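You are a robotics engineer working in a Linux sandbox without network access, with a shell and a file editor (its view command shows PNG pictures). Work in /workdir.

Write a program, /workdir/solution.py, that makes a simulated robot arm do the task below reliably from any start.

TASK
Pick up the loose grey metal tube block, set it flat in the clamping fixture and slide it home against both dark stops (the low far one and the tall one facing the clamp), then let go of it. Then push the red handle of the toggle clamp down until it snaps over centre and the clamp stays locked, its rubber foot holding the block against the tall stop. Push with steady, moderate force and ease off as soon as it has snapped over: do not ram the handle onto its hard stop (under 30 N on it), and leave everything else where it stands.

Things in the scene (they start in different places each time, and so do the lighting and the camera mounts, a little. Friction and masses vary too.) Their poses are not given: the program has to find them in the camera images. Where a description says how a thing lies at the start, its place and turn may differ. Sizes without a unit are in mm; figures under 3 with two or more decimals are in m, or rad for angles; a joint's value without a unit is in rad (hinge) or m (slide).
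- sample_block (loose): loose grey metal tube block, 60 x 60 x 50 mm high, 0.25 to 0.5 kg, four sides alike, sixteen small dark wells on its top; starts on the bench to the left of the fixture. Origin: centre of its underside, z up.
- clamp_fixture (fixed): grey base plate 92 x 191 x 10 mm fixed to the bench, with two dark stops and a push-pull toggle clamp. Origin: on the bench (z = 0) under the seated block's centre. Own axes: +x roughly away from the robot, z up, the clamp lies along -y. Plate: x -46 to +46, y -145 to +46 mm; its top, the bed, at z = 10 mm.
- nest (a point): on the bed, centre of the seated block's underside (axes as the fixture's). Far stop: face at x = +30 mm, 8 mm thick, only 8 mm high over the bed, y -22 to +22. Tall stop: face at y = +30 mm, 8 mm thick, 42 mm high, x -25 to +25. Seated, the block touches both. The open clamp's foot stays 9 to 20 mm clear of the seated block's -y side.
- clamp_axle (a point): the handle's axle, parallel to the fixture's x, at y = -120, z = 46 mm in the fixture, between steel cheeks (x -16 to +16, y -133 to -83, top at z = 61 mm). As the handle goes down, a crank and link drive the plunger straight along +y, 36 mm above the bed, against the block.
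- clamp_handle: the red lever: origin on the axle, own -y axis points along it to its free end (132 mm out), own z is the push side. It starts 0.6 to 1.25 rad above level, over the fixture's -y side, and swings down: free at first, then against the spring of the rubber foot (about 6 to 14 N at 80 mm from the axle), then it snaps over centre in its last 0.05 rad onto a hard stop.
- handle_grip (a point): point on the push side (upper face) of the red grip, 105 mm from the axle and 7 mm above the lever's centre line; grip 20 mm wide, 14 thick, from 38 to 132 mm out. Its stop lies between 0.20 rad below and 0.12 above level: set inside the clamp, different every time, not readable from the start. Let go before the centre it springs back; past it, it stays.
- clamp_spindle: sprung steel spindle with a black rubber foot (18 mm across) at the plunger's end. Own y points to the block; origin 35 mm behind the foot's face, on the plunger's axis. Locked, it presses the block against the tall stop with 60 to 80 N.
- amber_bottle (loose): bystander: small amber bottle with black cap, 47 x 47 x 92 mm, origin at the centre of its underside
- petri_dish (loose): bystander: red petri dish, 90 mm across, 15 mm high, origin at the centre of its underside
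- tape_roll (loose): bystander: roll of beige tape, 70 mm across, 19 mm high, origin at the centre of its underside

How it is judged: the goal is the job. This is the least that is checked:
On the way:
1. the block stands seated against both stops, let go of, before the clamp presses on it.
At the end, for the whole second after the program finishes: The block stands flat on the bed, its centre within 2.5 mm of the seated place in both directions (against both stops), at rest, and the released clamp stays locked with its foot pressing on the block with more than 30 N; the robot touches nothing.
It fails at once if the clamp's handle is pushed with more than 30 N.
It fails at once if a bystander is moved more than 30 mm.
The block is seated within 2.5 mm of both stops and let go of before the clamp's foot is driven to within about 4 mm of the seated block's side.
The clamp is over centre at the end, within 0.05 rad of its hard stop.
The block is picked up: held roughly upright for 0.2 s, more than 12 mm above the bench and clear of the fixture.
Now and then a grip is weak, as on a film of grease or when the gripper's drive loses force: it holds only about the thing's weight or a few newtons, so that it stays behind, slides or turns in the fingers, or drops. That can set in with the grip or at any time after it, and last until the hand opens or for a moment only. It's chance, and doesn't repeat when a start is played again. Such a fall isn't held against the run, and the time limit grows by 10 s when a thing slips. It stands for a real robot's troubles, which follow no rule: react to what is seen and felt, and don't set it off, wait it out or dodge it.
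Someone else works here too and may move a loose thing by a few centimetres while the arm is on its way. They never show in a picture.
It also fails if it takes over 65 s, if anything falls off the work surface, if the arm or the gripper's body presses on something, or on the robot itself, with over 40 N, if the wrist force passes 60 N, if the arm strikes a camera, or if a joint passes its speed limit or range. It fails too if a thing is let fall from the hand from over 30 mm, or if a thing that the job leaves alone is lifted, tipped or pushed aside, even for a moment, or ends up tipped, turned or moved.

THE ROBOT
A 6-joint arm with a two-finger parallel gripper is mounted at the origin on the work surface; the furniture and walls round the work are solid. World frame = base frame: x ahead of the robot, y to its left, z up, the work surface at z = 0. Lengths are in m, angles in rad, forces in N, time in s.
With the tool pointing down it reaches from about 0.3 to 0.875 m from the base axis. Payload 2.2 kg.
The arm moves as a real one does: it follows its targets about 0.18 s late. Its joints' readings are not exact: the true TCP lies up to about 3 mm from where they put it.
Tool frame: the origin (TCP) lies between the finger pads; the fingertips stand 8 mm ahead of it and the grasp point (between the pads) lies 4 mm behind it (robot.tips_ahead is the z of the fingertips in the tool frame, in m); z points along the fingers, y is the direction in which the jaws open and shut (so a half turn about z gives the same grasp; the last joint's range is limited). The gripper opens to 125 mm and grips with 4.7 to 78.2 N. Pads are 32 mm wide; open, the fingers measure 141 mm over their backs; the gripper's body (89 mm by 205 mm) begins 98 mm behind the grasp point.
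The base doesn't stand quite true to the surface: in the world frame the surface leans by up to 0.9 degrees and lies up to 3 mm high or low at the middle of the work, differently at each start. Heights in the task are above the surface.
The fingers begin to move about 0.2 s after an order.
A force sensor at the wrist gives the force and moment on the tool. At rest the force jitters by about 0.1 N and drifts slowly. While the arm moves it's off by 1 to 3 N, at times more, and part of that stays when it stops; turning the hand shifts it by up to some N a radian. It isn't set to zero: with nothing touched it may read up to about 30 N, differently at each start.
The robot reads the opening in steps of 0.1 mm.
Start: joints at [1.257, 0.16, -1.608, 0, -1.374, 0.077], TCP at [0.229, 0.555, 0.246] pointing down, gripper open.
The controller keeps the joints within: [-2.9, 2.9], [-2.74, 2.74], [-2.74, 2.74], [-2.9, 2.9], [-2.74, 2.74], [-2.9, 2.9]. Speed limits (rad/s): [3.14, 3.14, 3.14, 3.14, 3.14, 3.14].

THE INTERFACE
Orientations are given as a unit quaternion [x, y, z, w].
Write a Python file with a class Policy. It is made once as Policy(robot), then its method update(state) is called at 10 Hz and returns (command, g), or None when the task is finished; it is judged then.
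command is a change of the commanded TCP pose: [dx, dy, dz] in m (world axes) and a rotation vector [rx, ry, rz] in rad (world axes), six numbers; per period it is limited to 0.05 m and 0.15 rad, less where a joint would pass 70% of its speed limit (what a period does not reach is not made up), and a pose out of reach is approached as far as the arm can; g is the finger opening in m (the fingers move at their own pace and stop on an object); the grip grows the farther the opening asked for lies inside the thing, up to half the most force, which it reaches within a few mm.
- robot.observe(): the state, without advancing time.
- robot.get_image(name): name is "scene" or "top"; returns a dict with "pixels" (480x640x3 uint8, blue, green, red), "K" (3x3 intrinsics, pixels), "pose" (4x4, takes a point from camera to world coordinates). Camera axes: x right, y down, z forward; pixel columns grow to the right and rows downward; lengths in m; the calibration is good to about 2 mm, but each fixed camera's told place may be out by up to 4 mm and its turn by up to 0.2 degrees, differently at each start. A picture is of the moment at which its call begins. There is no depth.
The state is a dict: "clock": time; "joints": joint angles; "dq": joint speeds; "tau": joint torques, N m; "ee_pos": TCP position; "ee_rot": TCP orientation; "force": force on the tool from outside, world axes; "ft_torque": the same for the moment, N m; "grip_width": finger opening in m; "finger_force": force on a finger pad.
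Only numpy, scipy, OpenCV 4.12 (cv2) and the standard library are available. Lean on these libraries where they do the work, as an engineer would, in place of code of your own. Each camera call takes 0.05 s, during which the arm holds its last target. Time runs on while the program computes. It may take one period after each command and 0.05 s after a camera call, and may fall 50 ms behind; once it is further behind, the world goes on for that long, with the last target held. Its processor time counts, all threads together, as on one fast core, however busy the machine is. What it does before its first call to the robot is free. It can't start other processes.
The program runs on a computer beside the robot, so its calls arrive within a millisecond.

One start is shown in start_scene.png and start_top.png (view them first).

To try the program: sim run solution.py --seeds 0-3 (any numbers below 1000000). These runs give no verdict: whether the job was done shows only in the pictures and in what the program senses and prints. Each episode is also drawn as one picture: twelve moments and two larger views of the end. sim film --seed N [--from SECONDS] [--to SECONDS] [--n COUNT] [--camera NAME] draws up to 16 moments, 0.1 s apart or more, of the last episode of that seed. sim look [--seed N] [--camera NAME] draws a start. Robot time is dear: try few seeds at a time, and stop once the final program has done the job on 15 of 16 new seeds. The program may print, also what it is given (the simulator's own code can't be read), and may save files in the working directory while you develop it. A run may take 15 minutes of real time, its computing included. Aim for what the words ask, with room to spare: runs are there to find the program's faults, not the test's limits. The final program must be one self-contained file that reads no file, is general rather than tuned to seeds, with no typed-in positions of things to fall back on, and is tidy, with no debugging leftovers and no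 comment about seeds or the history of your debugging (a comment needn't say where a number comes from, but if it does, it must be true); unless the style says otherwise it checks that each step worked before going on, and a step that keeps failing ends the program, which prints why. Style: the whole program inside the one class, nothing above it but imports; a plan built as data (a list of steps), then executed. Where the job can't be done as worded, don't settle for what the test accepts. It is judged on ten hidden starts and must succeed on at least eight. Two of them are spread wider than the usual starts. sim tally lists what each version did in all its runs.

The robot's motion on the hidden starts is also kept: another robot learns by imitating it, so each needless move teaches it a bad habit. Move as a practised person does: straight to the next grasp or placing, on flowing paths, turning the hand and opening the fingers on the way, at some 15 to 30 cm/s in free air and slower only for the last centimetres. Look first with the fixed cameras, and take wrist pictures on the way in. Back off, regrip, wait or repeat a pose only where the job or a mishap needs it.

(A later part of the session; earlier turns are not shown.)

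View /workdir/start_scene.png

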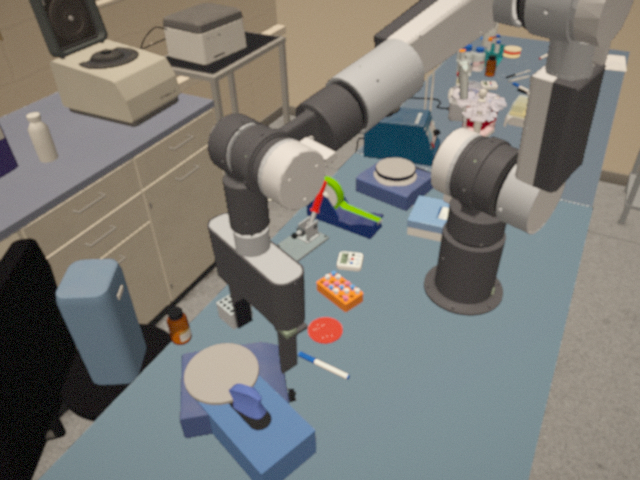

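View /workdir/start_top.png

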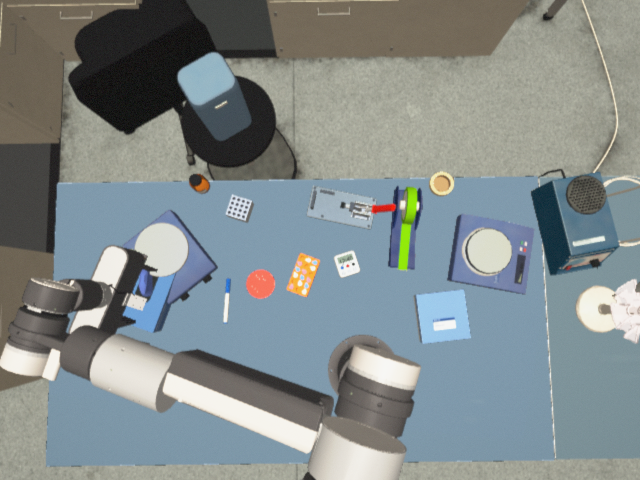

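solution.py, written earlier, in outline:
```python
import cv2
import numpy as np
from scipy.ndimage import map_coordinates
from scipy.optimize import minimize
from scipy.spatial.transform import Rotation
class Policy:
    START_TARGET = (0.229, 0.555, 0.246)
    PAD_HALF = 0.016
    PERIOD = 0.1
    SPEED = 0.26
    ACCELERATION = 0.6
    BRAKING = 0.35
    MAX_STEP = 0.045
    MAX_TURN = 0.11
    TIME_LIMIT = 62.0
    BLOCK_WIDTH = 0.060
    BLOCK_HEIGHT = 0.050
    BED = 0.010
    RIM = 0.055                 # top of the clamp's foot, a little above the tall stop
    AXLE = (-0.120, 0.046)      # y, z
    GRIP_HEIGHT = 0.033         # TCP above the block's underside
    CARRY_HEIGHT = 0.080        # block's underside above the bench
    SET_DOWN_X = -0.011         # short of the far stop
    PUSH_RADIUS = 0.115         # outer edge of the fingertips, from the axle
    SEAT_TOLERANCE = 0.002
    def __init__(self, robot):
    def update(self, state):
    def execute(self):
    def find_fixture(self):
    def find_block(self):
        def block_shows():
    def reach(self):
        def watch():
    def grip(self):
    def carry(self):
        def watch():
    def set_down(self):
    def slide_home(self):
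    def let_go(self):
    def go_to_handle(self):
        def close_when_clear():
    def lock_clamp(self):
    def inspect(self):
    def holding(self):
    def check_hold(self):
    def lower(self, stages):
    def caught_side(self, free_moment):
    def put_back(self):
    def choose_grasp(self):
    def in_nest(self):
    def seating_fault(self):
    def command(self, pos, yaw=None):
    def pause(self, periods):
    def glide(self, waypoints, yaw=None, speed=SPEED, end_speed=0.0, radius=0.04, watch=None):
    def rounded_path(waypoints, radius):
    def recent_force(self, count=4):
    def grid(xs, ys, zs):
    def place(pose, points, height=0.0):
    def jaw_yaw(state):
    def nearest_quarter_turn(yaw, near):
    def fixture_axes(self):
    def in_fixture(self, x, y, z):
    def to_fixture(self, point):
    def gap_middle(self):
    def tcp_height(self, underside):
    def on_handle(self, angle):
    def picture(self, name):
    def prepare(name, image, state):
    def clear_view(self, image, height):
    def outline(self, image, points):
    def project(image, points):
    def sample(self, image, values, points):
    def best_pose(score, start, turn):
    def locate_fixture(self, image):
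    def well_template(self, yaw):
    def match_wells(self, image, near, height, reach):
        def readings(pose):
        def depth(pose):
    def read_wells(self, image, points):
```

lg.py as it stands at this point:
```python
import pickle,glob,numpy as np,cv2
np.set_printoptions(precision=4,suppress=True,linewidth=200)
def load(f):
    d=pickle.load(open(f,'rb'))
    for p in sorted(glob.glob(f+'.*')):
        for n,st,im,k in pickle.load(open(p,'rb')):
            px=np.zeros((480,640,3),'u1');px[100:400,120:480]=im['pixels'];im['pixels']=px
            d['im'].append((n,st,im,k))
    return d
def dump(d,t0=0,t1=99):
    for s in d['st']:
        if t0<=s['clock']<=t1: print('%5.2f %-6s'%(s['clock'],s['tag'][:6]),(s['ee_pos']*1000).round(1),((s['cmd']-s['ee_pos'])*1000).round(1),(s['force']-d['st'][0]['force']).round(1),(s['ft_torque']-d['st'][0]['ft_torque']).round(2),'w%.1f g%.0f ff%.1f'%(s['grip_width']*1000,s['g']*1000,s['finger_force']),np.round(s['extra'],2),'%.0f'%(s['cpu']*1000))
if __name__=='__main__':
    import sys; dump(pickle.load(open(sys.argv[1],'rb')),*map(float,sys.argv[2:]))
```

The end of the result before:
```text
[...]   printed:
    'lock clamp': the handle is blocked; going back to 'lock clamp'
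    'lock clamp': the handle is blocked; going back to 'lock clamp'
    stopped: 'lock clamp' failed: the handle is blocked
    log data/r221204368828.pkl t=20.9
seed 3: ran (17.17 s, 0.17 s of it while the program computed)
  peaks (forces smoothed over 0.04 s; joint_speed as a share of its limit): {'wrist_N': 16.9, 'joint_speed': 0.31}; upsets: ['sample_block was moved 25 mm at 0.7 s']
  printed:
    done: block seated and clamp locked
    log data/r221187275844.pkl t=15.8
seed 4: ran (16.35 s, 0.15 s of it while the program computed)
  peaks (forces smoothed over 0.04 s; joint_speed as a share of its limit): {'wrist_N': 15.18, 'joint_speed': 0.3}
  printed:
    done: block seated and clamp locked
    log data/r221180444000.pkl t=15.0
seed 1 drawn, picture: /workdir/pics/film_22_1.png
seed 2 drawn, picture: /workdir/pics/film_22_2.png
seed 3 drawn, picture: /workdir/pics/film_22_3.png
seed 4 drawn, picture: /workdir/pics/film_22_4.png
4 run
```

```bash
cd /workdir; sed -i "s/((s\['cmd'\]-s\['ee_pos'\])\*1000).round(1)/((s['cmd']-s['ee_pos'])*1000).round(0)/; s/np.round(s\['extra'\],2)/np.round(s['extra'],2) if np.any(s['extra']) else ''/" lg.py; python3 lg.py data/r221204368828.pkl 0 17.5 | tr -s ' '
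```

View /workdir/pics/film_22_2.png

```text
 0.00 reach [226.1 550.3 240.9] [8. 1. 5.] [0. 0. 0.] [0. 0. 0.] w125.1 g125 ff0.0 221
 0.31 reach [226.1 550.3 240.9] [ 26. -12. 3.] [-0. 0.1 -0.2] [ 0.01 -0. -0. ] w125.1 g125 ff0.0 [0.01 0. 1. ] 17
 0.46 reach [230. 549.1 242.5] [ 51. -32. -2.] [-0.5 0.4 -0.4] [0.03 0.03 0. ] w125.0 g125 ff0.0 [-6.51 4.44 0. ] 20
 0.61 reach [246.7 540.8 244.5] [ 65. -47. -7.] [0.1 0.2 0.2] [ 0. -0.07 -0. ] w125.0 g125 ff0.0 [0.01 0.02 1. ] 19
 0.76 reach [273.1 521.7 241.9] [ 70. -51. -8.] [ 2.1 -1.6 -0.2] [-0.09 -0.24 -0.01] w125.0 g125 ff0.0 [-6.43 4.29 0. ] 20
 0.91 reach [303.6 499.3 239. ] [ 71. -52. -8.] [ 3.3 -2.5 0.1] [-0.11 -0.3 -0.01] w125.0 g125 ff0.0 [0.01 0. 1. ] 23
 1.06 reach [334.7 476.1 235.8] [ 71. -52. -8.] [ 1.8 -2.5 0.5] [-0.13 -0.32 0. ] w125.0 g125 ff0.0 [-6.46 4.42 0. ] 19
 1.21 reach [365.9 453. 233.5] [ 71. -52. -9.] [ 0.9 -2.9 0.4] [-0.13 -0.32 0.01] w125.0 g125 ff0.0 [0.02 0. 1. ] 17
 1.36 reach [396.1 428.7 228.8] [ 71. -50. -12.] [ 1.1 -3.1 -2. ] [-0.16 -0.32 0.04] w125.0 g125 ff0.0 20
 1.51 reach [427.2 405.5 225.4] [ 65. -46. -31.] [ 2.3 -2.7 -0.6] [-0.14 -0.37 0.01] w125.0 g125 ff0.0 [ 0. -0.01 1. ] 19
 1.66 reach [457.9 382.9 218.8] [ 46. -31. -61.] [ 1. -3.7 0.2] [-0.18 -0.35 0.02] w125.0 g125 ff0.0 [-6.47 4.49 0. ] 29
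 1.81 reach [484.2 363.3 200.4] [ 21. -13. -81.] [ 1.4 -3.8 -1.4] [-0.26 -0.3 0.03] w125.0 g125 ff0.0 26
 1.96 reach [500.5 353.2 170.1] [ 19. -10. -81.] [-0.4 -3.1 -0.4] [-0.14 -0.28 0.02] w125.0 g105 ff0.0 [10.26 -4.28 0. ] 20
 2.11 reach [504.3 349.5 132.1] [ 18. -8. -68.] [-1.5 -1.9 -2.9] [ 0.06 -0.06 0.03] w125.0 g105 ff0.0 18
 2.26 reach [515.1 343.9 100. ] [ 7. -2. -54.] [ 0.1 -2.1 -1. ] [-0.03 -0.29 0.03] w119.0 g105 ff0.0 [-6.39 4.41 0. ] 18
 2.41 reach [520.3 340.9 72.7] [ 1. 1. -37.] [-1.1 -0.6 -1.1] [ 0.04 -0.23 0.03] w105.6 g105 ff0.0 [-6.36 4.52 0. ] 22
 2.56 reach [521.2 341. 52.4] [ 1. 1. -19.] [-0.8 -0.7 -0.5] [ 0.14 -0.18 0.03] w105.1 g105 ff0.0 [-6.34 4.36 0. ] 18
 2.71 reach [521.5 341.4 40.1] [ 0. 0. -7.] [-0.6 -0.1 -0.9] [ 0.13 -0.22 0.02] w105.0 g105 ff0.0 [-6.41 4.43 0. ] 18
 2.86 grip [521.7 341.6 35.3] [ 0. 0. -2.] [-0.8 -0.4 -0.3] [ 0.16 -0.21 0.04] w105.0 g55 ff0.0 [-6.42 4.48 0. ] 18
 3.01 grip [521.9 341.8 34.5] [-0. 0. -1.] [-0.6 -0.7 -0. ] [ 0.12 -0.22 0.03] w105.0 g55 ff0.0 0
 3.11 grip [521.8 341.7 34.2] [-0. 0. -1.] [-0.5 -0.7 0.1] [ 0.12 -0.24 0.03] w105.0 g55 ff0.0 1
 3.21 grip [521.7 341.6 33.9] [ 0. 0. -1.] [-0.6 -0.8 0. ] [ 0.14 -0.22 0.04] w88.0 g55 ff0.0 1
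 3.31 grip [521.6 341.6 33.7] [ 0. 0. -1.] [-0.4 -0.8 0.1] [ 0.12 -0.22 0.04] w62.9 g55 ff0.0 1
 3.41 carry [521.6 341.5 33.7] [0. 0. 5.] [-0.2 -1.2 0.8] [-0.03 -0.25 0.04] w59.9 g55 ff39.0 [-0.36 0.92 7. 0. ] 34
 3.56 carry [521.6 341.5 33.7] [ 0. 0. 28.] [-0.5 -0.7 1.1] [ 0.07 -0.16 -0. ] w59.9 g55 ff39.0 [0. 7.34 7.34] 14
 3.71 carry [519.3 340.2 35.1] [ 2. 1. 50.] [-0.5 -0.6 -5.3] [ 0.18 -0.24 0.03] w59.9 g55 ff39.0 [2. 5.96 5.96] 13
 3.86 carry [518.7 339.8 52.1] [ 1. -10. 53.] [-0. -0.3 -2.4] [ 0.23 -0.29 0.01] w59.9 g55 ff39.0 [3. 5.55 5.52] 12
 4.01 carry [519.2 340.1 75.6] [ -5. -32. 38.] [ 1.2 1.3 -3.5] [ 0.23 -0.27 0.02] w59.9 g55 ff39.0 [-3. 5. 5.] 11
 4.16 carry [518.4 333.6 97.9] [ -9. -48. 16.] [-1.3 0.3 -1.7] [ 0.13 -0.19 0.01] w59.9 g55 ff39.0 [-2. 4. 4.] 11
 4.31 carry [515. 315.8 110.3] [-11. -53. 3.] [-0.1 -1.8 -2.6] [-0.14 -0.03 -0. ] w59.9 g55 ff39.0 [8. 3.61 3.38] 17
 4.46 carry [509.4 292.9 113.1] [-10. -54. 1.] [ 0.1 -0.8 -3.4] [-0.1 -0.17 -0. ] w59.9 g55 ff39.0 [-1. 1.49 1.49] 12
 4.61 carry [503.7 269.4 113.6] [-10. -53. 0.] [ 0.5 -2.7 -2.8] [-0.16 -0.07 -0.01] w59.9 g55 ff39.0 [0. 1.96 1.96] 11
 4.76 carry [498.7 246.4 113.9] [-10. -53. -0.] [ 0.8 -1.4 -3.2] [-0.21 -0.03 0. ] w59.9 g55 ff39.0 [-3. 1.92 1.92] 18
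 4.91 carry [493.7 223.4 114. ] [-10. -54. -0.] [ 0.2 -2. -4.1] [-0.2 -0.03 -0.01] w59.9 g55 ff39.0 [0. 4.91 4.91] 17
 5.06 carry [488.7 200.4 114.2] [-10. -56. -2.] [ 0.1 -1.4 -4.2] [-0.21 -0.01 0.01] w59.9 g55 ff39.0 [0. 4.05 4.05] 11
 5.21 carry [483.7 177.4 114.3] [ -9. -48. -11.] [ 0.4 -1.2 -4.6] [-0.19 -0.01 0.01] w59.9 g55 ff39.0 [0. 5.47 5.47] 11
 5.36 carry [478.4 152.9 112.9] [ -4. -27. -19.] [-0.6 -1.8 -3.6] [-0.38 0.13 -0.02] w59.9 g55 ff39.0 [0. 5.7 5.7] 12
 5.51 carry [475.2 134.8 106.2] [ -1. -9. -14.] [-1.4 -2.1 -3.7] [-0.36 0.08 0.01] w59.9 g55 ff39.0 [-3. 3.54 3.54] 12
 5.66 set do [473.9 127.6 97.6] [ 0. -2. -8.] [ 0.1 -0.5 -4.6] [-0.13 -0.01 0.01] w59.9 g55 ff39.0 [-1. 5.34 5.34] 11
 5.81 set do [473.5 126.1 93.3] [ 0. -1. -6.] [ 0.2 0.1 -4.1] [-0.07 0.01 -0. ] w59.9 g55 ff39.0 1
 5.91 set do [474. 126. 92.] [-0. -1. -6.] [ 0.4 -0.2 -3.3] [-0.05 -0.01 0.01] w59.9 g55 ff39.0 1
 6.01 set do [473.9 125.7 89.9] [ 0. -0. -6.] [-0. 0.1 -3.8] [-0.04 0.02 -0.02] w59.9 g55 ff39.0 1
 6.11 set do [473.6 125.5 87.7] [ 0. -0. -6.] [ 0.1 0.1 -3.8] [-0.04 -0. -0.01] w59.9 g55 ff39.0 1
 6.21 set do [473.6 125.3 85.7] [ 0. -0. -6.] [ 0.1 0.2 -3.7] [-0.02 0.01 -0. ] w59.9 g55 ff39.0 1
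 6.31 set do [473.6 125.2 83.7] [ 0. 0. -10.] [ 0.2 0.2 -3.8] [-0.05 0.01 -0.01] w59.9 g55 ff39.0 1
 6.41 set do [473.7 125.2 81.6] [ 0. 0. -14.] [-0.2 -0.2 -3.6] [-0.05 0.04 -0.02] w59.9 g55 ff39.0 1
 6.51 set do [474.2 125.4 78. ] [ -0. -0. -16.] [ 0.5 0. -3.1] [-0.05 -0.05 -0. ] w59.9 g55 ff39.0 1
 6.61 set do [473.7 125.1 72.2] [ 0. 0. -16.] [ 0. -0.4 -4.3] [-0.05 0.02 -0.01] w59.9 g55 ff39.0 1
 6.71 set do [473.4 125. 66.1] [ 1. 0. -15.] [ 0.8 0.2 -4.3] [-0.05 0.04 0.01] w59.9 g55 ff39.0 1
 6.81 set do [473.5 125.1 60.2] [ 1. 0. -11.] [ 1.1 0.4 -3.3] [-0.04 -0. -0.01] w59.9 g55 ff39.0 1
 6.91 set do [473.4 125. 54.7] [ 1. 0. -6.] [ 0. 0.3 -3.6] [-0.03 0. -0. ] w59.9 g55 ff39.0 1
 7.01 set do [473. 124.9 51.3] [ 1. 0. -4.] [ 0.1 -0. -4.1] [-0.06 0.03 -0. ] w59.9 g55 ff39.0 1
 7.11 set do [473.6 125.1 49.9] [ 0. 0. -4.] [ 0.4 0.1 -3.5] [-0.06 0. -0.01] w59.9 g55 ff39.0 1
 7.21 set do [473.9 125.2 48.9] [ 0. 0. -4.] [ 0.2 0.2 -3.5] [-0.04 0.01 -0.01] w59.9 g55 ff39.0 1
 7.31 set do [473.8 125.1 47.5] [ 0. 0. -4.] [ 0.1 0.1 -3.5] [-0.04 0.01 -0.03] w59.9 g55 ff39.0 0
 7.41 set do [473.7 125.1 46.2] [ 0. 0. -4.] [ 0. 0.1 -3.7] [-0.04 0.02 -0.01] w59.9 g55 ff39.0 1
 7.51 set do [473.7 125.1 45. ] [ 0. 0. -4.] [ 0.3 0.1 -3.9] [-0.05 0.01 -0.01] w59.9 g55 ff39.0 1
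 7.61 set do [473.6 125.1 43.7] [ 0. 0. -4.] [ 0.3 0.1 -3.3] [-0.04 0.01 0.02] w59.9 g55 ff39.0 1
 7.71 set do [473.6 125.1 42.5] [ 0. 0. -4.] [ 0. 0. -3.9] [-0.04 0.01 -0.01] w59.9 g55 ff39.0 0
 7.81 set do [473.6 125. 41.3] [0. 0. 0.] [-1.1 0.1 2.4] [ 0.05 -0.01 -0. ] w59.9 g55 ff39.0 1
 7.91 slide [474.6 125.3 41.3] [1. 1. 0.] [-0.9 -0.1 4.5] [0.02 0.05 0.02] w59.9 g55 ff39.0 1
 8.01 slide [474.7 125.3 41.3] [3. 3. 0.] [-0.6 -0.2 3.8] [-0.06 0.01 0.01] w59.9 g55 ff39.0 1
 8.11 slide [474.7 125.3 41.3] [5. 4. 0.] [-0.6 -0.5 3.4] [-0.12 0. -0.01] w59.9 g55 ff39.0 1
 8.21 slide [475.6 125.7 41.4] [6. 5. 0.] [-1.3 -0.5 2. ] [-0.1 0.13 -0. ] w59.9 g55 ff39.0 1
 8.31 slide [477.8 127. 41.4] [6. 5. 0.] [-0.5 -0.2 0.1] [-0.11 0.05 -0.02] w59.9 g55 ff39.0 1
 8.41 slide [479.6 128.5 41.5] [6. 5. 0.] [-0.1 -0.4 -0.9] [-0.11 0.03 -0.01] w59.9 g55 ff39.0 1
 8.51 slide [481.5 130.1 41.5] [7. 4. 0.] [-0.1 -0.4 -2.4] [-0.07 0.04 0.01] w59.9 g55 ff39.0 1
 8.61 slide [483.5 131.6 41.6] [7. 4. 0.] [ 0.1 -0.2 -3.7] [-0.07 0.01 -0.01] w59.9 g55 ff39.0 1
 8.71 slide [485.6 133.1 41.6] [ 7. 4. -0.] [ 1.2 0.1 -4.2] [-0. 0.3 -0.05] w59.9 g55 ff39.0 1
 8.81 slide [485.9 133.9 41.7] [ 8. 4. -0.] [-4.3 -2.2 1.9] [-0.47 1.08 -0.13] w59.9 g55 ff39.0 1
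 8.91 slide [486. 133.9 41.8] [8. 5. 0.] [-8.8 -5.6 7.5] [-1.15 2.05 -0.17] w59.9 g55 ff39.0 0
 9.01 let go [486.1 133.9 41.9] [0. 0. 0.] [-11.4 -8.1 11.4] [-1.72 2.63 -0.22] w59.9 g55 ff39.0 1
 9.11 let go [486.1 133.9 41.9] [-0. 0. -0.] [-12.1 -8.7 12.1] [-1.8 2.83 -0.24] w59.9 g85 ff39.0 1
 9.21 let go [486. 133.9 41.9] [ 0. -0. -0.] [-3.9 -6.2 -0.4] [-1.43 1.03 -0.27] w59.9 g85 ff39.0 1
 9.31 let go [485.7 133.9 41.9] [ 0. -0. -0.] [-0.3 -4.4 -4.5] [-1.13 0.15 -0.12] w59.9 g85 ff39.0 0
 9.41 go to [488.3 135.5 43.7] [-2. -2. 4.] [0.9 0.4 1. ] [-0.07 -0.07 0.02] w76.5 g85 ff0.0 1
 9.51 go to [487.3 135.3 43.4] [-1. -1. 16.] [-0.4 0. -0.6] [-0.02 0.08 0.01] w84.0 g85 ff0.0 1
 9.61 go to [486.1 134.5 45.3] [-0. -1. 33.] [ 0.4 -0.3 -1. ] [-0.05 0.02 -0.01] w84.9 g85 ff0.0 1
 9.71 go to [483.8 133.4 52.2] [ 2. -3. 49.] [ 0.5 -0.9 -1.4] [-0.09 0.06 -0.02] w85.0 g85 ff0.0 1
 9.81 go to [483.9 133.2 66.4] [ -2. -17. 56.] [ 0.5 -0.4 -1.9] [-0.04 0. 0. ] w85.0 g85 ff0.0 1
 9.91 go to [484.9 132. 86.5] [ -7. -37. 49.] [ 0.5 0.5 -0.3] [ 0.05 0.02 -0. ] w85.0 g0 ff0.0 1
10.01 go to [484.3 124.5 108.4] [-12. -54. 36.] [-0.4 2. 1.7] [ 0.06 0.01 -0.01] w85.0 g0 ff0.0 1
10.11 go to [482.4 109. 127. ] [-15. -62. 27.] [0.6 0.3 0.6] [ 0. 0.02 -0.01] w85.0 g0 ff0.0 0
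10.21 go to [478.9 87.9 140.5] [-16. -61. 19.] [0.2 0.1 0.6] [-0.03 0.01 -0. ] w67.9 g0 ff0.0 1
10.31 go to [473.2 64.6 150. ] [-14. -56. 12.] [ 0.5 -0.6 -0.3] [-0.1 0.08 -0.01] w41.6 g0 ff0.0 1
10.41 go to [468.7 42.4 158.1] [-12. -49. 2.] [-0.2 -0.6 0.5] [-0.1 0.03 -0. ] w14.2 g0 ff0.0 1
10.51 go to [464.6 22.4 162.7] [-11. -40. -5.] [ 0.2 -0.1 0.8] [-0.12 0.05 0. ] w1.7 g0 ff0.0 1
10.61 go to [460.7 5.3 163.7] [ -7. -25. -6.] [ 0.4 -0.7 -0.1] [-0.13 0.07 -0.01] w0.4 g0 ff0.0 1
10.71 lock c [457. -8.4 162.4] [ -5. -19. -9.] [ 0.6 -0.1 0.4] [-0.2 0.06 0.02] w0.4 g0 ff0.0 0.97 23
10.86 lock c [453.4 -17.9 158.9] [ -3. -17. -11.] [-0.1 -0. 0.2] [-0.06 0.05 -0.02] w0.4 g0 ff0.0 0.89 1
10.96 lock c [453.3 -22.6 157. ] [ -4. -19. -14.] [0.7 0.2 1. ] [-0.04 -0.01 0.01] w0.4 g0 ff0.0 0.82 1
11.06 lock c [451.5 -29.4 152.6] [ -4. -19. -16.] [0. 0.1 0.7] [-0.07 0.03 -0.01] w0.4 g0 ff0.0 0.74 1
11.16 lock c [449.7 -36.5 147.1] [ -4. -18. -17.] [0.4 1.4 0.6] [ 0.02 -0. -0.01] w0.4 g0 ff0.1 0.66 1
11.26 lock c [448.2 -43.6 141.3] [ -3. -16. -18.] [0.3 0.3 1. ] [-0.08 0.03 0.01] w0.4 g0 ff0.3 0.59 1
11.36 lock c [446.8 -50.2 135. ] [ -3. -13. -17.] [-0.1 -0.5 0.6] [-0.12 0.02 0. ] w0.4 g0 ff0.4 0.52 1
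11.46 lock c [445.5 -56. 128.5] [ -2. -11. -16.] [0.4 0. 1.2] [-0.14 -0.02 -0.01] w0.4 g0 ff0.3 0.47 1
11.56 lock c [444.4 -60.7 122.3] [ -1. -9. -14.] [ 0.6 -0.2 0.9] [-0.14 -0.03 -0. ] w0.4 g0 ff0.3 0.43 1
11.66 lock c [443.6 -64.5 116.7] [ -1. -7. -13.] [0.4 0.1 0.6] [-0.16 -0.05 0. ] w0.4 g0 ff0.3 0.39 1
11.76 lock c [442.9 -67.5 111.7] [ -1. -5. -11.] [0.7 0.3 1. ] [-0.15 -0.03 0.01] w0.4 g0 ff0.3 0.35 0
11.86 lock c [442.4 -69.9 107.3] [ -1. -4. -10.] [ 0.5 -0.5 0.9] [-0.15 -0.02 0.02] w0.4 g0 ff0.3 0.32 1
11.96 lock c [442. -71.8 103.4] [-0. -3. -9.] [ 0.3 -0.1 1.5] [-0.16 -0.01 -0.01] w0.4 g0 ff0.4 0.3 0
12.06 lock c [441.8 -73.3 100.2] [-0. -3. -8.] [0.1 0.2 2.2] [-0.09 0.06 -0.03] w0.4 g0 ff1.1 0.28 1
12.16 lock c [441.6 -74.5 97.4] [-0. -2. -8.] [-0.2 0.7 3.3] [-0.07 0.16 -0.01] w0.4 g0 ff1.6 0.25 1
12.26 lock c [441.4 -75.5 94.8] [-0. -2. -7.] [-0.2 0.1 4.3] [-0.04 0.21 -0.01] w0.4 g0 ff2.0 0.23 1
12.36 lock c [441.3 -76.4 92.4] [-0. -2. -7.] [-0.6 0.5 5.1] [-0.07 0.23 -0.03] w0.4 g0 ff2.4 0.21 1
12.46 lock c [441.1 -77.3 89.9] [-0. -2. -7.] [-0.4 -0.1 5.6] [-0.14 0.24 -0.01] w0.4 g0 ff2.6 0.19 1
12.56 lock c [440.9 -78.1 87.5] [-0. -1. -7.] [-0.7 -0.1 5.9] [-0.15 0.26 -0. ] w0.4 g0 ff2.8 0.17 0
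12.66 lock c [440.8 -78.8 85.2] [-0. -1. -8.] [-0.7 -0.3 6.3] [-0.19 0.3 -0.02] w0.4 g0 ff2.9 0.15 1
12.76 lock c [440.7 -79.4 82.8] [-0. -1. -8.] [-0.7 -0.3 6.5] [-0.23 0.32 -0.01] w0.4 g0 ff2.9 0.12 1
12.86 lock c [440.7 -79.7 81. ] [-0. -1. -8.] [-2.3 2.5 12.5] [ 0.26 0.63 -0.01] w0.4 g0 ff5.9 0.1 1
12.96 lock c [441. -79.7 79.1] [-1. -1. -7.] [-1.9 3.5 13.7] [ 0.62 0.63 -0.01] w0.4 g0 ff6.6 0.1 1
13.06 lock c [441.3 -79.8 76.8] [-1. -1. -5.] [-1.7 4.8 14.3] [0.88 0.56 0.01] w0.4 g0 ff7.1 0.09 1
13.16 lock c [441.4 -79.8 75.2] [-1. -1. -4.] [-1.7 5.3 14.8] [1.02 0.52 0. ] w0.4 g0 ff7.4 0.09 1
13.26 lock c [441.5 -79.8 74.4] [-1. -1. -4.] [-1.9 6.1 14.9] [1.08 0.54 0.01] w0.4 g0 ff7.4 0.08 1
13.36 lock c [441.5 -79.8 73.8] [-1. -1. -4.] [-1.9 6. 15. ] [1.16 0.56 0.02] w0.4 g0 ff7.4 0.08 1
13.46 lock c [441.6 -79.8 73.2] [-1. -2. -4.] [-1.8 6. 15. ] [1.22 0.51 0.03] w0.4 g0 ff7.4 0.07 0
13.56 lock c [441.6 -79.8 72.6] [-1. -2. -4.] [-1.8 6.4 15.3] [1.28 0.51 0.03] w0.4 g0 ff7.6 0.07 1
13.66 lock c [441.7 -79.8 72.1] [-1. -2. -4.] [-1.6 6.7 15.4] [1.32 0.49 0.02] w0.4 g0 ff7.6 0.06 0
13.76 lock c [441.7 -79.8 71.4] [-1. -2. -4.] [-1.5 6.7 14.7] [1.37 0.45 0.02] w0.4 g0 ff7.5 0.06 1
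13.86 lock c [441.8 -79.8 70.9] [-1. -2. -4.] [-1.4 6.9 15.2] [1.42 0.47 0.02] w0.4 g0 ff7.7 0.05 1
13.96 lock c [441.8 -79.8 70.3] [-2. -2. -4.] [-1.3 7.5 15.3] [1.47 0.43 0.02] w0.4 g0 ff7.6 0.04 1
14.06 lock c [441.9 -79.7 69.7] [-2. -2. -4.] [-1.3 7.4 15.1] [1.49 0.4 0.02] w0.4 g0 ff7.6 0.04 1
14.16 lock c [441.9 -79.7 69.1] [-2. -2. -4.] [-1.1 7.6 15.5] [1.56 0.4 0.02] w0.4 g0 ff7.6 0.03 1
14.26 lock c [441.9 -79.7 68.5] [-2. -2. -4.] [-1. 7.8 14.6] [1.58 0.33 0.05] w0.4 g0 ff7.5 0.03 1
14.36 lock c [442. -79.7 67.9] [-2. -2. -4.] [-1.1 8. 15.2] [1.63 0.36 0.01] w0.4 g0 ff7.5 0.02 1
14.46 lock c [442. -79.7 67.3] [-2. -2. -4.] [-0.9 8.2 14.4] [1.64 0.3 0.03] w0.4 g0 ff7.4 0.02 1
14.56 lock c [442.1 -79.7 66.7] [-2. -2. -4.] [-1. 8.3 14.9] [1.68 0.3 0.02] w0.4 g0 ff7.5 0.01 1
14.66 lock c [442.1 -79.7 66. ] [-2. -2. -4.] [-0.6 8.6 14.4] [1.72 0.25 0.05] w0.4 g0 ff7.3 0.01 1
14.76 lock c [442.1 -79.7 65.4] [-2. -2. -4.] [-0.7 8.5 14.3] [1.76 0.22 0.03] w0.4 g0 ff7.3 0.0 1
14.86 lock c [442.2 -79.7 64.8] [-2. -2. -4.] [-0.7 8.7 14.1] [1.78 0.22 0.03] w0.4 g0 ff7.2 -0.0 1
14.96 lock c [442.2 -79.7 64.2] [-2. -2. -4.] [-0.8 8.5 13.8] [1.82 0.18 0.06] w0.4 g0 ff7.1 -0.01 1
15.06 lock c [442.2 -79.7 63.5] [-2. -2. -4.] [-0.5 8.7 13.6] [1.83 0.13 0.05] w0.4 g0 ff6.9 -0.02 1
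15.16 lock c [442.2 -79.7 63. ] [-2. -3. -5.] [-0.5 9.1 13.5] [1.84 0.13 0.04] w0.4 g0 ff6.9 -0.04 1
15.26 lock c [442.3 -79.7 62.3] [-2. -3. -6.] [-0.6 9.2 13.3] [1.88 0.12 0.04] w0.4 g0 ff6.8 -0.06 1
15.36 lock c [442.3 -79.7 61. ] [-2. -3. -7.] [-0.2 9.5 13. ] [1.93 0.06 0.04] w0.4 g0 ff6.7 -0.08 1
15.46 lock c [442.4 -79.7 59.3] [-2. -3. -7.] [ 0. 9.3 12.6] [2.02 0.01 0.09] w0.4 g0 ff6.5 -0.1 1
15.56 lock c [442.4 -79.6 57.3] [-2. -3. -6.] [ 0.6 9.2 10.4] [ 2. -0.19 0.07] w0.4 g0 ff5.4 -0.12 1
15.66 lock c [442.4 -79.6 55.2] [-2. -3. -5.] [1.5 9.2 8.6] [ 1.99 -0.32 0.06] w0.4 g0 ff4.6 -0.13 1
15.76 lock c [442.4 -79.6 53.7] [-2. -3. -5.] [1.4 9.5 9. ] [ 1.99 -0.31 0.07] w0.4 g0 ff4.7 -0.14 1
15.86 lock c [442.4 -79.6 53. ] [-2. -3. -6.] [-0.3 10. 14.6] [2.21 0.02 0.03] w0.4 g0 ff7.2 -0.17 1
15.96 lock c [442.5 -79.6 52.8] [-2. -2. 2.] [-1.8 10.5 20.8] [2.45 0.45 0.03] w0.4 g0 ff10.5 2
16.06 lock c [442.6 -79.6 52.6] [-2. -2. 12.] [-3.7 11.1 27.2] [2.7 0.88 0.03] w0.4 g0 ff14.0 1
16.16 lock c [442.5 -79.6 52.8] [-2. -1. 19.] [2.9 8.5 6.1] [ 2.21 -0.6 0.13] w0.4 g0 ff10.5 1
16.26 lock c [439.4 -79.2 55.9] [ 1. -1. 20.] [ 3.1 6.9 -6.7] [ 1.64 -0.71 0.07] w0.4 g0 ff3.5 1
16.36 lock c [437. -79.1 62.8] [ 4. -1. 14.] [ 1.2 6. -5.1] [ 1.49 -0.15 0.02] w0.4 g0 ff3.0 1
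16.46 lock c [437.2 -79.1 68.8] [ 3. -1. 8.] [ 0.1 4. -3.7] [1.02 0.02 0.01] w0.4 g0 ff2.0 1
16.56 lock c [437.7 -79.2 72.4] [ 3. -1. 4.] [ 0.1 4.2 -3.8] [1.13 0.05 0.02] w0.4 g0 ff2.2 1
16.66 lock c [438. -79.3 74.1] [ 3. -1. 2.] [-0.1 5.3 -4.7] [1.31 0.12 0. ] w0.4 g0 ff2.5 1
16.76 lock c [438.3 -79.4 74.8] [ 2. -1. -1.] [-0.7 5.1 -4.3] [1.33 0.19 0.01] w0.4 g0 ff2.5 0.11 1
16.86 lock c [438.3 -79.4 74.9] [ 2. -2. -3.] [-0.6 5.1 -4.7] [ 1.3 0.16 -0.01] w0.4 g0 ff2.5 0.09 1
16.96 lock c [438.3 -79.4 74.9] [ 2. -2. -6.] [-1. 5.4 -2.7] [ 1.32 0.28 -0.01] w0.4 g0 ff2.6 0.07 1
17.06 lock c [438.7 -79.4 74.4] [ 2. -2. -8.] [-2.7 6.7 4.6] [ 1.5 0.75 -0.02] w0.4 g0 ff3.1 0.05 1
17.16 lock c [440.2 -79.6 73. ] [ 0. -2. -9.] [-2.8 6.6 5.1] [ 1.51 0.61 -0. ] w0.4 g0 ff3.2 0.03 1
17.26 lock c [441.6 -79.7 71.1] [ -1. -2. -10.] [-1.1 6.9 5.7] [ 1.5 0.32 -0.01] w0.4 g0 ff3.2 0.0 1
17.36 lock c [442.5 -79.8 69.1] [-2. -2. -9.] [-0.7 8.2 7.1] [1.75 0.18 0.03] w0.4 g0 ff3.8 -0.02 1
17.46 lock c [443.1 -79.8 67. ] [ -3. -2. -10.] [-0.1 8.7 7.5] [1.96 0.04 0.04] w0.4 g0 ff4.3 -0.05 1
```

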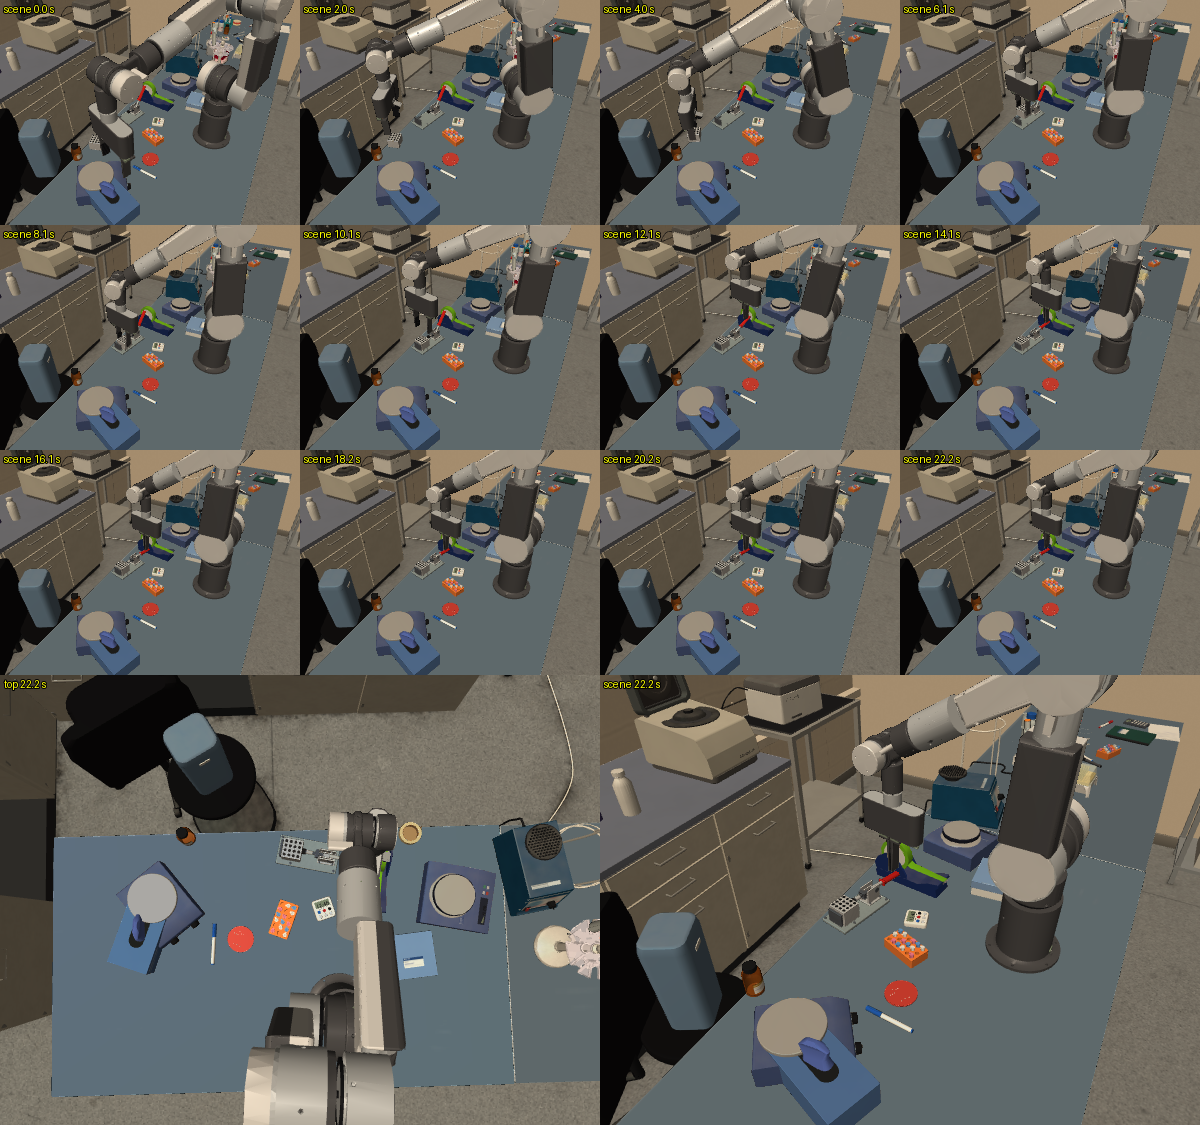

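```bash
cd /workdir; python3 lg.py data/r221182718789.pkl 9.3 17.5 | tr -s ' ' | cut -d' ' -f2-; python3 lg.py data/r221187275844.pkl 12.3 17.5 | tr -s ' '; python3 - <<'E'
from lg import *
from solution import Policy
class R: tips_ahead=.008
T=[]
for i,f in enumerate(sorted(glob.glob('data/s*.pkl'))):
    if i not in (1,2,7,12): continue
    d=pickle.load(open(f,'rb'));p=Policy(R());p.overview=I=p.prepare('top',d['top'][0],d['st']);p.fixture,a,ft=p.locate_fixture(I);p.search_block(I)
    X,Y=np.meshgrid(np.arange(.08,-.08,-.0005),np.arange(-.1,-.32,-.0005),indexing='ij')
    uv=p.project(I,p.place(p.fixture,np.dstack([X,Y,X*0]))).astype('f4')
    t=cv2.remap(I['pixels'],uv,None,cv2.INTER_CUBIC);c=cv2.remap(p.clutter,uv,None,0)
    t[:,265]=255;t[160]=255
    T.append(np.vstack([t,np.dstack([c*255]*3).astype('u1')]))
    # wheel height: highest z whose points are green in both views
    S=p.prepare('scene',d['scene'][0],d['st']);P=p.grid(np.arange(380,540,3),np.arange(-200,-60,3),np.arange(60,200,3))
    ok=np.ones(len(P),bool)
    for J in (I,S):
        px=J['pixels'].astype('f4');ok&=p.sample(J,((px[...,1]-px[...,0])>70)*((px[...,1]-px[...,2])>20)*1.,P)>.6
    print(i,P[ok][np.argsort(P[ok][:,2])[-3:]])
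cv2.imwrite('T.png',np.hstack(T))
E
```

View /workdir/T.png

```text
9.31 go to [490.2 234.1 67.1] [ 4. -16. 57.] [ 1.2 1.5 -1.4] [-0.03 -0.04 0.08] w85.0 g85 ff0.0 1
9.41 go to [491.8 233.2 87.5] [ 6. -36. 51.] [ 0.6 2.7 -1.3] [ 0.06 -0.06 0.09] w85.0 g0 ff0.0 1
9.51 go to [493.7 226.1 109.7] [ 7. -53. 40.] [0.4 2.3 0. ] [ 0.07 -0.03 0.09] w85.0 g0 ff0.0 1
9.61 go to [496.6 211. 128.6] [ 7. -59. 30.] [0.5 2.5 0.8] [ 0.04 -0.05 0.09] w85.0 g0 ff0.0 1
9.71 go to [499.4 190.2 142.6] [ 7. -57. 21.] [0.9 1.5 0.9] [-0.06 -0.02 0.07] w67.9 g0 ff0.0 1
9.81 go to [503.5 168.7 154.4] [ 5. -52. 11.] [2. 0.3 1.9] [-0.08 -0.05 0.09] w41.6 g0 ff0.0 1
9.91 go to [506.6 148.3 162.4] [ 4. -44. 2.] [1. 0.9 0.5] [-0.09 -0.07 0.08] w14.2 g0 ff0.0 1
go to [508.9 130.1 166.4] [ 2. -32. -3.] [1.2 0.9 0.6] [-0.1 -0.05 0.07] w1.7 g0 ff0.0 1
lock c [510.7 114.9 167.4] [ 2. -25. -7.] [1.5 0.5 1.1] [-0.13 -0.09 0.07] w0.4 g0 ff0.0 1.12 43
lock c [510.7 100. 164.9] [ 3. -18. -8.] [ 1.4 1.2 -0. ] [-0.02 -0.05 0.08] w0.4 g0 ff0.0 1.04 1
lock c [511.1 95.2 163.9] [ 3. -21. -11.] [1. 1.3 0.5] [-0.03 -0.04 0.08] w0.4 g0 ff0.0 0.97 1
lock c [512.1 87.9 160.4] [ 3. -21. -13.] [ 1.5 0.7 -0. ] [-0.05 -0.04 0.07] w0.4 g0 ff0.0 0.89 1
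lock c [513.1 80. 156.1] [ 3. -20. -14.] [ 1.2 2.3 -0.1] [0.1 0.01 0.08] w0.4 g0 ff0.1 0.81 0
lock c [514.3 72. 151.6] [ 3. -19. -16.] [0.6 1. 1.8] [0. 0.03 0.07] w0.4 g0 ff0.4 0.73 1
lock c [515.4 64.5 146.3] [ 3. -18. -17.] [0.2 1.8 1. ] [-0.03 0.04 0.07] w0.4 g0 ff0.4 0.65 1
lock c [516.4 57.6 140.5] [ 3. -16. -18.] [1. 1.5 1.6] [-0.06 0.02 0.07] w0.4 g0 ff0.4 0.58 1
lock c [517.3 51.1 134.3] [ 2. -13. -17.] [0.5 0.9 1.1] [-0.08 0.01 0.09] w0.4 g0 ff0.4 0.52 1
lock c [518. 45.4 127.8] [ 2. -11. -16.] [0.6 0.8 1.3] [-0.09 -0.01 0.09] w0.4 g0 ff0.3 0.47 1
lock c [518.6 40.6 121.7] [ 2. -8. -14.] [0.8 0.9 1.7] [-0.14 0.01 0.09] w0.4 g0 ff0.5 0.42 1
lock c [519.2 36.9 116.6] [ 1. -7. -13.] [-0.1 1.9 4.2] [-0.07 0.19 0.06] w0.4 g0 ff1.7 0.38 1
lock c [519.7 33.9 111.9] [ 1. -5. -12.] [-0.1 1.2 5. ] [-0.14 0.35 0.06] w0.4 g0 ff2.5 0.35 1
lock c [520. 31.4 107.7] [ 1. -4. -11.] [-0.4 0.2 6.2] [-0.29 0.38 0.07] w0.4 g0 ff2.9 0.32 1
lock c [520.3 29.4 103.9] [ 1. -3. -10.] [-1.2 0.2 6.8] [-0.4 0.43 0.06] w0.4 g0 ff3.0 0.3 1
lock c [520.5 27.7 100.4] [ 1. -2. -8.] [-0.8 -0.4 6.6] [-0.46 0.42 0.05] w0.4 g0 ff2.9 0.28 1
lock c [520.6 26.3 97.4] [ 1. -1. -7.] [-0.8 -0.3 6.4] [-0.52 0.42 0.06] w0.4 g0 ff2.8 0.26 1
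lock c [520.7 25.2 94.9] [ 1. -1. -7.] [-0.8 -0.6 6.4] [-0.6 0.38 0.04] w0.4 g0 ff2.6 0.24 1
lock c [520.8 24.3 92.6] [ 1. -1. -6.] [-0.1 -1.4 5.5] [-0.68 0.37 0.06] w0.4 g0 ff2.3 0.22 0
lock c [520.9 23.5 90.3] [ 1. -0. -5.] [-0.3 -1.2 4.8] [-0.73 0.33 0.06] w0.4 g0 ff2.1 0.21 1
lock c [521. 22.9 88.3] [ 1. 0. -5.] [-0.3 -1.1 4.9] [-0.77 0.31 0.05] w0.4 g0 ff1.8 0.2 1
lock c [521.1 22.7 86.6] [ 1. 0. -4.] [ 0. -0.8 3.9] [-0.66 0.23 0.07] w0.4 g0 ff1.6 0.19 1
lock c [521.2 22.5 85.1] [ 1. -0. -4.] [-0.1 -0.9 3.7] [-0.58 0.2 0.06] w0.4 g0 ff1.4 0.18 1
lock c [521.3 22.5 83.8] [ 0. -0. -3.] [ 0.1 -0.4 3.5] [-0.54 0.12 0.07] w0.4 g0 ff1.2 0.17 1
lock c [521.4 22.4 82.7] [ 0. -0. -3.] [ 0.4 -0.2 2.8] [-0.48 0.07 0.09] w0.4 g0 ff1.0 0.16 1
lock c [521.4 22.3 81.7] [ 0. -0. -3.] [ 0.6 -0.3 2.7] [-0.42 0.04 0.06] w0.4 g0 ff0.9 0.16 1
lock c [521.4 22.1 80.8] [ 0. -0. -2.] [0.7 0.2 1.9] [-0.36 0.02 0.07] w0.4 g0 ff0.7 0.15 1
lock c [521.4 21.9 80. ] [ 0. -0. -2.] [1.1 0.2 1.6] [-0.34 -0.03 0.07] w0.4 g0 ff0.6 0.15 1
lock c [521.4 21.8 79.2] [ 0. -0. -2.] [1. 0.2 1.4] [-0.25 -0.06 0.09] w0.4 g0 ff0.5 0.14 1
lock c [521.4 21.7 78.5] [ 0. -0. -2.] [1.1 0.7 1.2] [-0.21 -0.06 0.08] w0.4 g0 ff0.4 0.14 1
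lock c [521.4 21.6 77.9] [ 0. -0. -2.] [1.1 0.8 1. ] [-0.14 -0.09 0.1 ] w0.4 g0 ff0.3 0.13 1
lock c [521.4 21.5 77.3] [ 1. -0. -2.] [1.4 1.1 0.6] [-0.11 -0.07 0.09] w0.4 g0 ff0.1 0.13 1
lock c [521.3 21.4 76.6] [0. 1. 5.] [1.1 1. 0.2] [-0.04 -0.07 0.07] w0.4 g0 ff0.0 1
lock c [521. 21.3 76.1] [ 0. 5. 15.] [1. 1.2 0. ] [-0.06 -0.05 0.08] w0.4 g0 ff0.0 1
lock c [520.2 21.2 77.2] [ 1. 8. 23.] [ 1.7 0.5 -0.8] [-0.07 -0.11 0.07] w0.4 g0 ff0.0 1
lock c [518.4 22.8 83.4] [ 2. 9. 22.] [ 0.2 0.9 -1.4] [-0.04 0.01 0.08] w0.4 g0 ff0.0 1
lock c [520.3 26.2 93.7] [ 0. 6. 14.] [ 1.7 0.4 -0. ] [-0.04 -0.08 0.09] w0.4 g0 ff0.0 1
lock c [520.9 29.4 101.8] [-1. 3. 6.] [1.3 1.1 0.4] [-0.04 -0.06 0.1 ] w0.4 g0 ff0.0 1
lock c [520.5 31.3 106.1] [-0. 1. 2.] [1.2 1. 0.3] [-0.03 -0.04 0.07] w0.4 g0 ff0.0 1
lock c [520. 32. 107.5] [0. 0. 0.] [1.1 1.1 0.2] [-0.05 -0.06 0.06] w0.4 g0 ff0.0 0
lock c [519.5 32. 107.7] [1. 0. 0.] [1. 1.1 0. ] [-0.05 -0.05 0.08] w0.4 g0 ff0.0 1
inspec [519.5 32. 107.8] [1. 0. 0.] [ 1.1 1.1 -0. ] [-0.05 -0.06 0.08] w0.4 g0 ff0.0 [ 1.53 1.34 -0.01 16. ] 18
12.32 lock c [488.8 -5. 130.1] [ 0. -12. -16.] [-0.2 0.9 -0.3] [ 0.13 -0.06 -0. ] w0.4 g0 ff0.3 0.48 1
12.42 lock c [488.7 -10.3 123.8] [ 0. -10. -15.] [ 0.2 0.9 -0.5] [ 0.2 -0.07 -0.02] w0.4 g0 ff0.4 0.44 1
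12.52 lock c [488.8 -14.1 118.3] [ 0. -8. -14.] [-0.3 2. 1.8] [ 0.58 0.03 -0.01] w0.4 g0 ff1.6 0.4 1
12.62 lock c [488.9 -17.2 113.4] [ 0. -7. -12.] [-0.3 3.2 2.8] [ 0.78 0.11 -0.03] w0.4 g0 ff2.3 0.36 1
12.72 lock c [489. -19.8 108.9] [ 0. -5. -11.] [-0.7 4.2 3.7] [ 0.89 0.14 -0.03] w0.4 g0 ff2.6 0.33 1
12.82 lock c [489. -21.9 104.7] [ 0. -4. -9.] [-0.9 4. 3.5] [0.99 0.1 0. ] w0.4 g0 ff2.7 0.31 1
12.92 lock c [489. -23.6 101. ] [ 0. -3. -8.] [0.3 4.7 3.3] [ 1.11 0.04 -0.02] w0.4 g0 ff2.6 0.29 1
13.02 lock c [488.9 -24.9 97.9] [ 0. -3. -7.] [0.1 5. 3. ] [ 1.19 0. -0.01] w0.4 g0 ff2.4 0.27 1
13.12 lock c [488.9 -26. 95.4] [ 0. -2. -6.] [-0.1 5.1 2.5] [ 1.31 -0.08 0.01] w0.4 g0 ff2.2 0.25 0
13.22 lock c [488.9 -26.9 93.3] [ 0. -2. -5.] [-0.1 5. 2.4] [ 1.27 -0.12 -0. ] w0.4 g0 ff2.0 0.24 1
13.32 lock c [488.8 -28. 91.4] [ 0. -1. -5.] [-0.1 4. 2.5] [ 1.09 -0.13 -0.01] w0.4 g0 ff1.9 0.23 1
13.42 lock c [488.8 -28.7 89.7] [ 0. -1. -4.] [0.2 3.9 2.1] [ 0.99 -0.15 0. ] w0.4 g0 ff1.7 0.21 1
13.52 lock c [488.8 -29.3 88.2] [ 0. -1. -4.] [0.5 3.5 1.6] [ 0.91 -0.18 0.01] w0.4 g0 ff1.5 0.21 1
13.62 lock c [488.7 -29.8 86.8] [ 0. -0. -3.] [0.5 2.9 1.3] [ 0.75 -0.2 0.02] w0.4 g0 ff1.3 0.2 1
13.72 lock c [488.7 -30.3 85.6] [ 0. -0. -3.] [0.4 2.5 1.4] [ 0.66 -0.2 -0. ] w0.4 g0 ff1.2 0.19 1
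13.82 lock c [488.7 -30.6 84.6] [ 0. 0. -3.] [0.7 2.2 1.4] [ 0.58 -0.23 0. ] w0.4 g0 ff1.1 0.18 1
13.92 lock c [488.6 -30.8 83.6] [ 0. 0. -3.] [0.7 2.2 1.1] [ 0.54 -0.25 -0. ] w0.4 g0 ff1.0 0.17 1
14.02 lock c [488.6 -31.1 82.7] [ 0. 0. -3.] [0.5 1.9 1.1] [ 0.43 -0.24 0.01] w0.4 g0 ff0.9 0.17 1
14.12 lock c [488.6 -31.4 81.9] [ 0. 0. -3.] [0.4 1.6 0.8] [ 0.35 -0.22 0.01] w0.4 g0 ff0.7 0.16 1
14.22 lock c [488.5 -31.6 81. ] [ 1. 0. -2.] [0.5 1.3 0.7] [ 0.27 -0.23 0.01] w0.4 g0 ff0.6 0.15 1
14.32 lock c [488.5 -31.8 80.3] [ 1. 0. -2.] [0.6 0.9 0.5] [ 0.21 -0.22 0. ] w0.4 g0 ff0.5 0.15 2
14.42 lock c [488.5 -31.9 79.5] [ 1. 0. -2.] [0.6 0.4 0.5] [ 0.05 -0.22 0. ] w0.4 g0 ff0.5 0.14 1
14.52 lock c [488.5 -32. 78.9] [ 1. 0. -2.] [0.4 0.1 0.4] [-0.05 -0.18 0. ] w0.4 g0 ff0.4 0.14 1
14.62 lock c [488.3 -32.1 78.1] [ 1. 0. -2.] [ 0.2 -0.3 0.2] [-0.09 -0.13 -0. ] w0.4 g0 ff0.3 0.13 1
14.72 lock c [488.1 -32. 77.4] [ 1. 0. -2.] [-0.3 -0.1 0. ] [-0.09 -0.06 -0.02] w0.4 g0 ff0.2 0.13 1
14.82 lock c [488.1 -32. 76.7] [ 1. 0. -2.] [-0.4 -0.2 -0.2] [-0.06 -0.01 -0.01] w0.4 g0 ff0.1 0.12 1
14.92 lock c [488.1 -32. 76.1] [1. 2. 5.] [-0.5 -0.3 -0.6] [-0.03 0.01 -0.03] w0.4 g0 ff0.0 1
15.02 lock c [488.1 -32.1 75.7] [ 1. 5. 15.] [-0.4 -0.3 -0.8] [-0.04 0. -0.02] w0.4 g0 ff0.0 1
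15.12 lock c [487.2 -32.1 76.8] [ 2. 8. 23.] [ 0.5 -0.4 -1.1] [-0.09 -0.05 -0.02] w0.4 g0 ff0.0 1
15.22 lock c [485.9 -30.2 83.1] [ 3. 9. 22.] [-1.3 -0.1 -1.2] [-0.06 0.06 -0.02] w0.4 g0 ff0.0 1
15.32 lock c [488.3 -27. 93.4] [ 1. 6. 14.] [-0.6 0. -0.4] [-0.03 0. -0.02] w0.4 g0 ff0.0 1
15.42 lock c [489.3 -23.9 101.4] [-0. 3. 6.] [ 0.1 0.6 -0.1] [-0.03 0. -0.01] w0.4 g0 ff0.0 1
15.52 lock c [489.2 -22. 105.7] [-0. 1. 2.] [ 0.1 0.1 -0.3] [-0.04 0.02 -0.03] w0.4 g0 ff0.0 1
15.62 lock c [488.8 -21.2 107.1] [0. 0. 0.] [-0.1 0.1 -0.3] [-0.03 0.01 -0.01] w0.4 g0 ff0.0 1
15.72 lock c [488.3 -21. 107.3] [1. 0. 0.] [-0.1 -0.1 -0.6] [-0.03 0.02 -0.02] w0.4 g0 ff0.0 0
15.82 inspec [488.3 -21. 107.4] [1. 0. 0.] [-0.2 -0.1 -0.7] [-0.03 0. -0.02] w0.4 g0 ff0.0 [-0.16 1.09 -0.01 16. ] 25
1 [[ 0.407 -0.098  0.153]
 [ 0.41  -0.098  0.156]
 [ 0.407 -0.098  0.156]]
2 [[ 0.422 -0.11   0.141]
 [ 0.425 -0.11   0.141]
 [ 0.428 -0.11   0.141]]
7 [[ 0.434 -0.116  0.15 ]
 [ 0.434 -0.113  0.15 ]
 [ 0.434 -0.113  0.153]]
12 [[ 0.425 -0.11   0.159]
 [ 0.422 -0.107  0.159]
 [ 0.431 -0.107  0.159]]
```

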